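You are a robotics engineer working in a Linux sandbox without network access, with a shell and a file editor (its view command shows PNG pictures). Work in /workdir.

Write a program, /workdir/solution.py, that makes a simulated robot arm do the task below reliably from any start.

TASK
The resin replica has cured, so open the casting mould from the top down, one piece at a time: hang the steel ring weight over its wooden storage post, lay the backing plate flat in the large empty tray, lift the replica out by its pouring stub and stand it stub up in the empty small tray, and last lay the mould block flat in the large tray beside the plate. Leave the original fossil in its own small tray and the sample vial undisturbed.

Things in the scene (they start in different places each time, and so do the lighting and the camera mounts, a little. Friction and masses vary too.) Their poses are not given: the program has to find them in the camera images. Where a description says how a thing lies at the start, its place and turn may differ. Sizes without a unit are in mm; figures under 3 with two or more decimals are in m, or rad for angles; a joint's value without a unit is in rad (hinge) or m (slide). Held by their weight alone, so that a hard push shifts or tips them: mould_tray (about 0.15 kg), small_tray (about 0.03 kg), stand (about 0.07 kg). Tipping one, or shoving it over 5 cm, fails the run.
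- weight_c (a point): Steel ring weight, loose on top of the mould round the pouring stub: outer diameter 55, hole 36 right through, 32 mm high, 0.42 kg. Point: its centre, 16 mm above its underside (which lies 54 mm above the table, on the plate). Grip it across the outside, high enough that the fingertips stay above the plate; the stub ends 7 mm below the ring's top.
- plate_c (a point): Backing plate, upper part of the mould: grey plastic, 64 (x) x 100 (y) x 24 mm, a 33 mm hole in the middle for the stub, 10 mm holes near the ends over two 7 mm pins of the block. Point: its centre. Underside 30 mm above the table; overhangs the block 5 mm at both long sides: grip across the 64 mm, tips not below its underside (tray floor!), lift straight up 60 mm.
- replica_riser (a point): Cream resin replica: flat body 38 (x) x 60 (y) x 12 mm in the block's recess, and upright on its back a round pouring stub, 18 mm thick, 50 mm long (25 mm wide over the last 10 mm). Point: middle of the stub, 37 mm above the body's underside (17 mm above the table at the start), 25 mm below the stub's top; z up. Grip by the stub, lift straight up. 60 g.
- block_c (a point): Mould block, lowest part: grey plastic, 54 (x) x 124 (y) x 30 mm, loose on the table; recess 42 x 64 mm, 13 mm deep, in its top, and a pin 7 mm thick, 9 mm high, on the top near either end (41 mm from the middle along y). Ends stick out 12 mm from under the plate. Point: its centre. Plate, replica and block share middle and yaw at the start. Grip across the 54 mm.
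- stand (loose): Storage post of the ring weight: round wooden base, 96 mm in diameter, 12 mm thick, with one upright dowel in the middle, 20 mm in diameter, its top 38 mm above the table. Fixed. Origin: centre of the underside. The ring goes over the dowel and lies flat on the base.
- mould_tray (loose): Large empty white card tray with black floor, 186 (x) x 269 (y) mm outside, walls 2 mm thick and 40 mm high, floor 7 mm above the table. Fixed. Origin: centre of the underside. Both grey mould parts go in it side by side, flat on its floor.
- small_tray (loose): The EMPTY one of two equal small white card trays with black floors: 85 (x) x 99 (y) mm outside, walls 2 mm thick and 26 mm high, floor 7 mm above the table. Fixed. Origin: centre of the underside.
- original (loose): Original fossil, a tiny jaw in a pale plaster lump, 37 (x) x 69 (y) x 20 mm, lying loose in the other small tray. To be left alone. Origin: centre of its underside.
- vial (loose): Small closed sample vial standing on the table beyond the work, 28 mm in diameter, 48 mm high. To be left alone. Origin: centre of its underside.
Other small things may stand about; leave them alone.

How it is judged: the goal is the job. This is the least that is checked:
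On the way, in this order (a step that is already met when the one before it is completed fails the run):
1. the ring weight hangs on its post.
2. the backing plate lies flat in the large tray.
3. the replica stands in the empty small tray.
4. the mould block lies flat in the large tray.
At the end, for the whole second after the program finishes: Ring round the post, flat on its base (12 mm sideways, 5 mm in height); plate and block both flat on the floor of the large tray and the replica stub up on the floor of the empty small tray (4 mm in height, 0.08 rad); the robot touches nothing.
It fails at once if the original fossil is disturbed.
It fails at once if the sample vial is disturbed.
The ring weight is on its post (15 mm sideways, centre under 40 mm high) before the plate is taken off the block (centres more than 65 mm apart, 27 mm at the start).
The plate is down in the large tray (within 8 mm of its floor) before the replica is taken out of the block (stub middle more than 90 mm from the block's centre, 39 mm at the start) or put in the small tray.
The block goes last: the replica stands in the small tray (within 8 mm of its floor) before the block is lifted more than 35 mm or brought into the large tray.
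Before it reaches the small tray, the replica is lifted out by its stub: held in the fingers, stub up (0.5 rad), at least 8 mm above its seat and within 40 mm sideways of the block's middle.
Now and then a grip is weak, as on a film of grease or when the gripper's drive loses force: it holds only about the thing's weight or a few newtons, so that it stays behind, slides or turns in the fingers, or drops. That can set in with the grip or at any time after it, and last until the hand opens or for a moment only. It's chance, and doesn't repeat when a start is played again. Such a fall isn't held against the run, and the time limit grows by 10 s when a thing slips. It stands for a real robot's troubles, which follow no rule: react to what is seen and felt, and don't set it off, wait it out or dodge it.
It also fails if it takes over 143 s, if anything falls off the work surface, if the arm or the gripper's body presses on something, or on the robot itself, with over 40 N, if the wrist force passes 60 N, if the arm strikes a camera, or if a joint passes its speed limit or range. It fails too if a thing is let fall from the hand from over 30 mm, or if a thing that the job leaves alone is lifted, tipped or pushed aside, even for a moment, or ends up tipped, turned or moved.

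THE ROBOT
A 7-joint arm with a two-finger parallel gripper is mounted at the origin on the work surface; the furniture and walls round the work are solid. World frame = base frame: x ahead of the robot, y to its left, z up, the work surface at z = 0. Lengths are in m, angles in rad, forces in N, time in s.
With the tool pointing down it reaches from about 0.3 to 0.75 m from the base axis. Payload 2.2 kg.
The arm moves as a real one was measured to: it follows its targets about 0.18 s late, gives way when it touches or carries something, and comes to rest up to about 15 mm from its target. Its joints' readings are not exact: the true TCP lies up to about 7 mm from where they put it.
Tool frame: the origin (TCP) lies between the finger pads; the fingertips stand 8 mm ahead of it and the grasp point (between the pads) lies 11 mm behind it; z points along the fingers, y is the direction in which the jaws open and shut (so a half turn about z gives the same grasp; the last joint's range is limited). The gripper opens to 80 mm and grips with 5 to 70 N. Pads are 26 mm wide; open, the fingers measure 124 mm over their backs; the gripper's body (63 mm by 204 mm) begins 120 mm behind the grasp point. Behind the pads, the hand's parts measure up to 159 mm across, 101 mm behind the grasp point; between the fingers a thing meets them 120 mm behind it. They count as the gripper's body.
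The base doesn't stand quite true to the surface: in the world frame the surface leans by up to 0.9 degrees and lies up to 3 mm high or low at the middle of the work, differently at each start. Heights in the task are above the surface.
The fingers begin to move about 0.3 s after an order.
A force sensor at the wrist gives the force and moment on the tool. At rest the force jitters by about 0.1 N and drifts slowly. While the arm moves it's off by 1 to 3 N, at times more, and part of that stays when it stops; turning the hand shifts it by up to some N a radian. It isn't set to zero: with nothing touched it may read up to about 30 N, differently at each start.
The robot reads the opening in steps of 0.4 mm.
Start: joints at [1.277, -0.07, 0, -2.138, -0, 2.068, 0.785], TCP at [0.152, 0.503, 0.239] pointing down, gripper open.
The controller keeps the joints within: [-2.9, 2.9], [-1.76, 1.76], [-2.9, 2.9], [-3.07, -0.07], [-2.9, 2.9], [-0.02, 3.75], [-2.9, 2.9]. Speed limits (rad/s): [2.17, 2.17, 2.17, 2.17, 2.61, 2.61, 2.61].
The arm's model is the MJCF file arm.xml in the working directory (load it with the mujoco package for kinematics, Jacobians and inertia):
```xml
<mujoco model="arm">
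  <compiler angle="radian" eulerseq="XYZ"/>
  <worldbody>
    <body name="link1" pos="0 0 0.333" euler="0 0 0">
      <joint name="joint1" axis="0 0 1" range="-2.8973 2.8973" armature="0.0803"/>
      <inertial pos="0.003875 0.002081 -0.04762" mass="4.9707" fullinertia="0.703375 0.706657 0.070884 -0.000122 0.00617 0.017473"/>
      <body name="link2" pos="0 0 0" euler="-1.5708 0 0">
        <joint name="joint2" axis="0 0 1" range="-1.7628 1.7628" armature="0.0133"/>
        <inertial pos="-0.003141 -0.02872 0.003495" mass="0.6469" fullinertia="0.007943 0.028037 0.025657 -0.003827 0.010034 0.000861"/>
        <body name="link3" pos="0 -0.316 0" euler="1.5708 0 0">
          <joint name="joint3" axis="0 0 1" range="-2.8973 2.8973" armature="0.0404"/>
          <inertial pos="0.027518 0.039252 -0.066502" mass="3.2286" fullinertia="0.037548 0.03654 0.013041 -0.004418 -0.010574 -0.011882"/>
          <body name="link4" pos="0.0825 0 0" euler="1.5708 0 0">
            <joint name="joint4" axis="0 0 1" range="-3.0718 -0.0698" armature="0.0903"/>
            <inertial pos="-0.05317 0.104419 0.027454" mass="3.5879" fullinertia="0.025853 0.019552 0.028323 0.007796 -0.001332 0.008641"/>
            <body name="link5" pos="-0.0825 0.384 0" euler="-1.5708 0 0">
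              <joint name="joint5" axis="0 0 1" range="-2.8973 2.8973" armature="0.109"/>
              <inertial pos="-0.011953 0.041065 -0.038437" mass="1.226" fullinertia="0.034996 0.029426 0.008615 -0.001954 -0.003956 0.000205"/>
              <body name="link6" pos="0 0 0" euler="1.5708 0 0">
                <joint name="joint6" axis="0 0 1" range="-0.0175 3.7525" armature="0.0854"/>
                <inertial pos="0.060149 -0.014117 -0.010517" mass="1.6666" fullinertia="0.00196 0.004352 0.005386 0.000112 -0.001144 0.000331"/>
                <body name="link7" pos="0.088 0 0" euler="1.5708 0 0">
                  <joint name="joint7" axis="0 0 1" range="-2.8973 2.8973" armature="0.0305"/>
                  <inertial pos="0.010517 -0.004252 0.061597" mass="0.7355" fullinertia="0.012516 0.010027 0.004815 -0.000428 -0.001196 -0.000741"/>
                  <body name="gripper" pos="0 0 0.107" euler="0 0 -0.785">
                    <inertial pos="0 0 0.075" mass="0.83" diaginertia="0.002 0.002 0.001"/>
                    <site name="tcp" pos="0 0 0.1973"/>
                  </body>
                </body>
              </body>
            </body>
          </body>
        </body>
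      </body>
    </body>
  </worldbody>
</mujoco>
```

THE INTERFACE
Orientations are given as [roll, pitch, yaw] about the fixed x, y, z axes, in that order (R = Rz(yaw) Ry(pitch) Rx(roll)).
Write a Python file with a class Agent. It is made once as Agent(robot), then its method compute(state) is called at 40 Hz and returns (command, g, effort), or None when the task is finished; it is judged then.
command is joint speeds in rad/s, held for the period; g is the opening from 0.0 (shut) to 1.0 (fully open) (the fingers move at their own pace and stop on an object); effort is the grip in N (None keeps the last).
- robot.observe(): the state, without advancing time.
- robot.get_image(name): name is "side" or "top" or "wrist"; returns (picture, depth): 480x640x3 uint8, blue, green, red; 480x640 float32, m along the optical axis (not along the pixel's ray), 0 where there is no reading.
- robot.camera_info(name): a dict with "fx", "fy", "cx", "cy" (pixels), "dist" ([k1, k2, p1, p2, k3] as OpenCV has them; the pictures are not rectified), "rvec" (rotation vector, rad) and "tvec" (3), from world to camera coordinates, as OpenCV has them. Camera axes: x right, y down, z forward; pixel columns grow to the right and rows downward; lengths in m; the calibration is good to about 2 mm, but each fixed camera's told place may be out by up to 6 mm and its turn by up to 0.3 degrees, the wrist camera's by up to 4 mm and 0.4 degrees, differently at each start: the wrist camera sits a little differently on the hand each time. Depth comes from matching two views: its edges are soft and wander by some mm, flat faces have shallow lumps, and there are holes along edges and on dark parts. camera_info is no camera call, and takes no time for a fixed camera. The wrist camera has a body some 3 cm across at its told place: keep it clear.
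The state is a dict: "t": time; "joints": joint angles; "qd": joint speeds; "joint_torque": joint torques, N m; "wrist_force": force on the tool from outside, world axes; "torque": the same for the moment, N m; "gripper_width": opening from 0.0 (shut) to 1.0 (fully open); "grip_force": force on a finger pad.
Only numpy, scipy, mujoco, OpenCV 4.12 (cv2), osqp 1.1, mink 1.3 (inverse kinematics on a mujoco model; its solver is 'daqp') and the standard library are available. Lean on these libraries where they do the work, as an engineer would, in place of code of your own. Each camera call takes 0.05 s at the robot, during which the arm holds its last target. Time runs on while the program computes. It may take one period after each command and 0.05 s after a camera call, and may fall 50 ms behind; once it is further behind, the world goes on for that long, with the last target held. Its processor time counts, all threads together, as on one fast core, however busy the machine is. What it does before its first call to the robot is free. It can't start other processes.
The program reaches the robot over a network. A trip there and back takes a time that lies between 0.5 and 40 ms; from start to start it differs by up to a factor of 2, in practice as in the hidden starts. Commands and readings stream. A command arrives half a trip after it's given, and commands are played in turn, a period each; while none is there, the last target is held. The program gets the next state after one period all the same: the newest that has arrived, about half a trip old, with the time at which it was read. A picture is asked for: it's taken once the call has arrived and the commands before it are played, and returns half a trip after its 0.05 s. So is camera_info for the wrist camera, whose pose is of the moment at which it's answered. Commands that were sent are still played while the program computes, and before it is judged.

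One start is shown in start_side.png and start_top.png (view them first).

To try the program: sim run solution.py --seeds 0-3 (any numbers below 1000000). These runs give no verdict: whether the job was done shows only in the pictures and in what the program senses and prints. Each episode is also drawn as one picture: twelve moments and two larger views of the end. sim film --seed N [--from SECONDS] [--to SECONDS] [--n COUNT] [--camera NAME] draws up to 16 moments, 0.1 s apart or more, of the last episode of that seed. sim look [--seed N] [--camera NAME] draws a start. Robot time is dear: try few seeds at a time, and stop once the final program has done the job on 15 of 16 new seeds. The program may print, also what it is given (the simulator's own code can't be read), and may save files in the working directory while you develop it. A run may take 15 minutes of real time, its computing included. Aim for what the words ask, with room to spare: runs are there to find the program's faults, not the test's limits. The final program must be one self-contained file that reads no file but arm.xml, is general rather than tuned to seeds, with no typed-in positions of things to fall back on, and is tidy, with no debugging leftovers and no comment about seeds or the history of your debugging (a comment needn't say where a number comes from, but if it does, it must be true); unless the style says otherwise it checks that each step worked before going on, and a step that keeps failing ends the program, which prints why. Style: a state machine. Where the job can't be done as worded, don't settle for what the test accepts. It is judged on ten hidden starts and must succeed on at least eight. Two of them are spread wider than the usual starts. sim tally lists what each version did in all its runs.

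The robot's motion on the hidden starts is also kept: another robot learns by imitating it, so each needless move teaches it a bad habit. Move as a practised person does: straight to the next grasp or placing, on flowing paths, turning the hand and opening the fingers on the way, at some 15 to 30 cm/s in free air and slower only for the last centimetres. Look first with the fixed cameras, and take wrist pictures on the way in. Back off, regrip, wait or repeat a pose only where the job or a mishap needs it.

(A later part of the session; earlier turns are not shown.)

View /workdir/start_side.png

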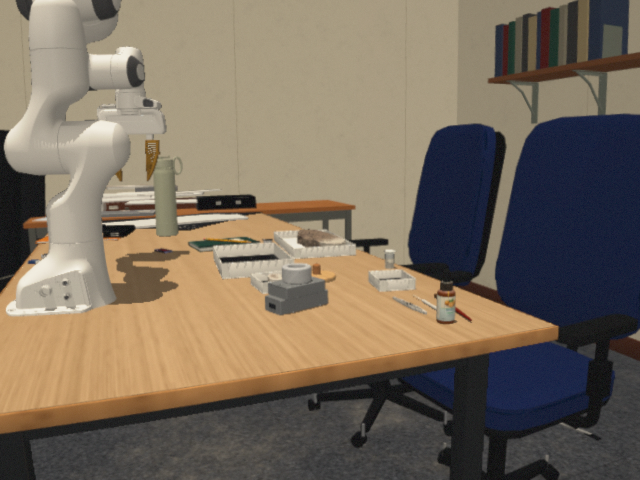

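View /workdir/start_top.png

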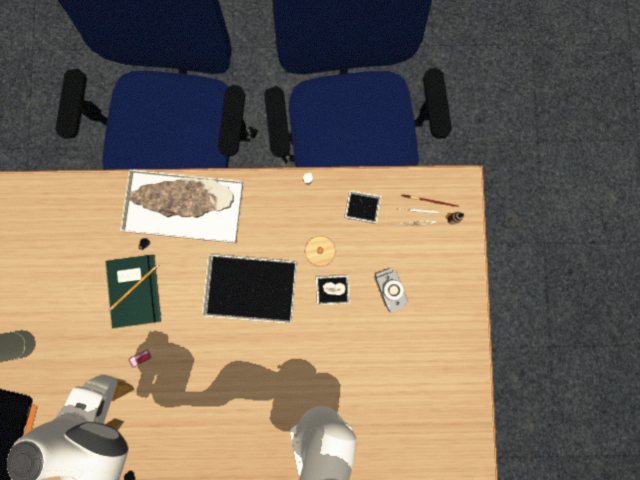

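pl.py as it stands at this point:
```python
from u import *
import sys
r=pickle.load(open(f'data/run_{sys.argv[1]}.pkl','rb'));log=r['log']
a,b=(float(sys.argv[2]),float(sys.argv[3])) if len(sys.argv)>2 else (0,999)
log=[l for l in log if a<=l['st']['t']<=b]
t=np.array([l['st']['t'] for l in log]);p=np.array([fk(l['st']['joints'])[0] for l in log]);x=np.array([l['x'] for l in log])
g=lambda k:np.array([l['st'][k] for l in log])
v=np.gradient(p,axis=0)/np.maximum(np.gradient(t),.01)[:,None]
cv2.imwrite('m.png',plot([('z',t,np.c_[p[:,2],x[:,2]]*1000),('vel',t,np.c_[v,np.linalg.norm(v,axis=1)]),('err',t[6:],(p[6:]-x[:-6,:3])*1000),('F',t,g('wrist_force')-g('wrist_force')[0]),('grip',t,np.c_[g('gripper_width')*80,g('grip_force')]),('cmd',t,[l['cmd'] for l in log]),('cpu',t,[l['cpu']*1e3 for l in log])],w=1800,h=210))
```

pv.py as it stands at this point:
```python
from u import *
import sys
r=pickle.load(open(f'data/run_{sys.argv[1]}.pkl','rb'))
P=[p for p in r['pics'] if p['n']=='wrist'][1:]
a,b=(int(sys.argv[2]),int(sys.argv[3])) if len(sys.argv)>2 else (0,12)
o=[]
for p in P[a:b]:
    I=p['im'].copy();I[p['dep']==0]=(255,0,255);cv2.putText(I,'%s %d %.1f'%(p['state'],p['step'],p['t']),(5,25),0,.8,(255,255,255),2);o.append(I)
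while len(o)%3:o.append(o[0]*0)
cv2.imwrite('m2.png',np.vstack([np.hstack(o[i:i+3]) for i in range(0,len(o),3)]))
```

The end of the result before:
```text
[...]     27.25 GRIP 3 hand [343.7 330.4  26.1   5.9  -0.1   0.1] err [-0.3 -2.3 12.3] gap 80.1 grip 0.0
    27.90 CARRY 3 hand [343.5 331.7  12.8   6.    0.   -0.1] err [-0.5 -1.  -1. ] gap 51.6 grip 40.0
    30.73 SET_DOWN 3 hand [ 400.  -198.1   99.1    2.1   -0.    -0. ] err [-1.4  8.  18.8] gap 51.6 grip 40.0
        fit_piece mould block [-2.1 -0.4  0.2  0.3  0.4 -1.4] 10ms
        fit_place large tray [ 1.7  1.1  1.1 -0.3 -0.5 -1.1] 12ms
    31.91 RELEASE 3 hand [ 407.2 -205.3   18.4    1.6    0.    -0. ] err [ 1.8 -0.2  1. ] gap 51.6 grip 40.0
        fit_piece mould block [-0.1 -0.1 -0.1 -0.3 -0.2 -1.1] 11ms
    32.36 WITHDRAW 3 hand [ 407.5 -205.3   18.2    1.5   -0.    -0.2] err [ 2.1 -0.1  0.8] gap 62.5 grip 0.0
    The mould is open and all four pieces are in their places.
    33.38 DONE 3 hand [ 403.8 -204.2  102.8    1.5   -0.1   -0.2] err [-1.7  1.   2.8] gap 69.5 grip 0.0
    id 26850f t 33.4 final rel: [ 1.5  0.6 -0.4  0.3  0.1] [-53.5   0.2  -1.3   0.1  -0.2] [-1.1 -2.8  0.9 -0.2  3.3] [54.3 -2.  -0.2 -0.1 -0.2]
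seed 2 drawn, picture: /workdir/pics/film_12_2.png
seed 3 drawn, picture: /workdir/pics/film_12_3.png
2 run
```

View /workdir/pics/film_12_3.png

```bash
cd /workdir; python pl.py 6ea76b; python pv.py 26850f 6 12
```

View /workdir/m.png

View /workdir/m2.png

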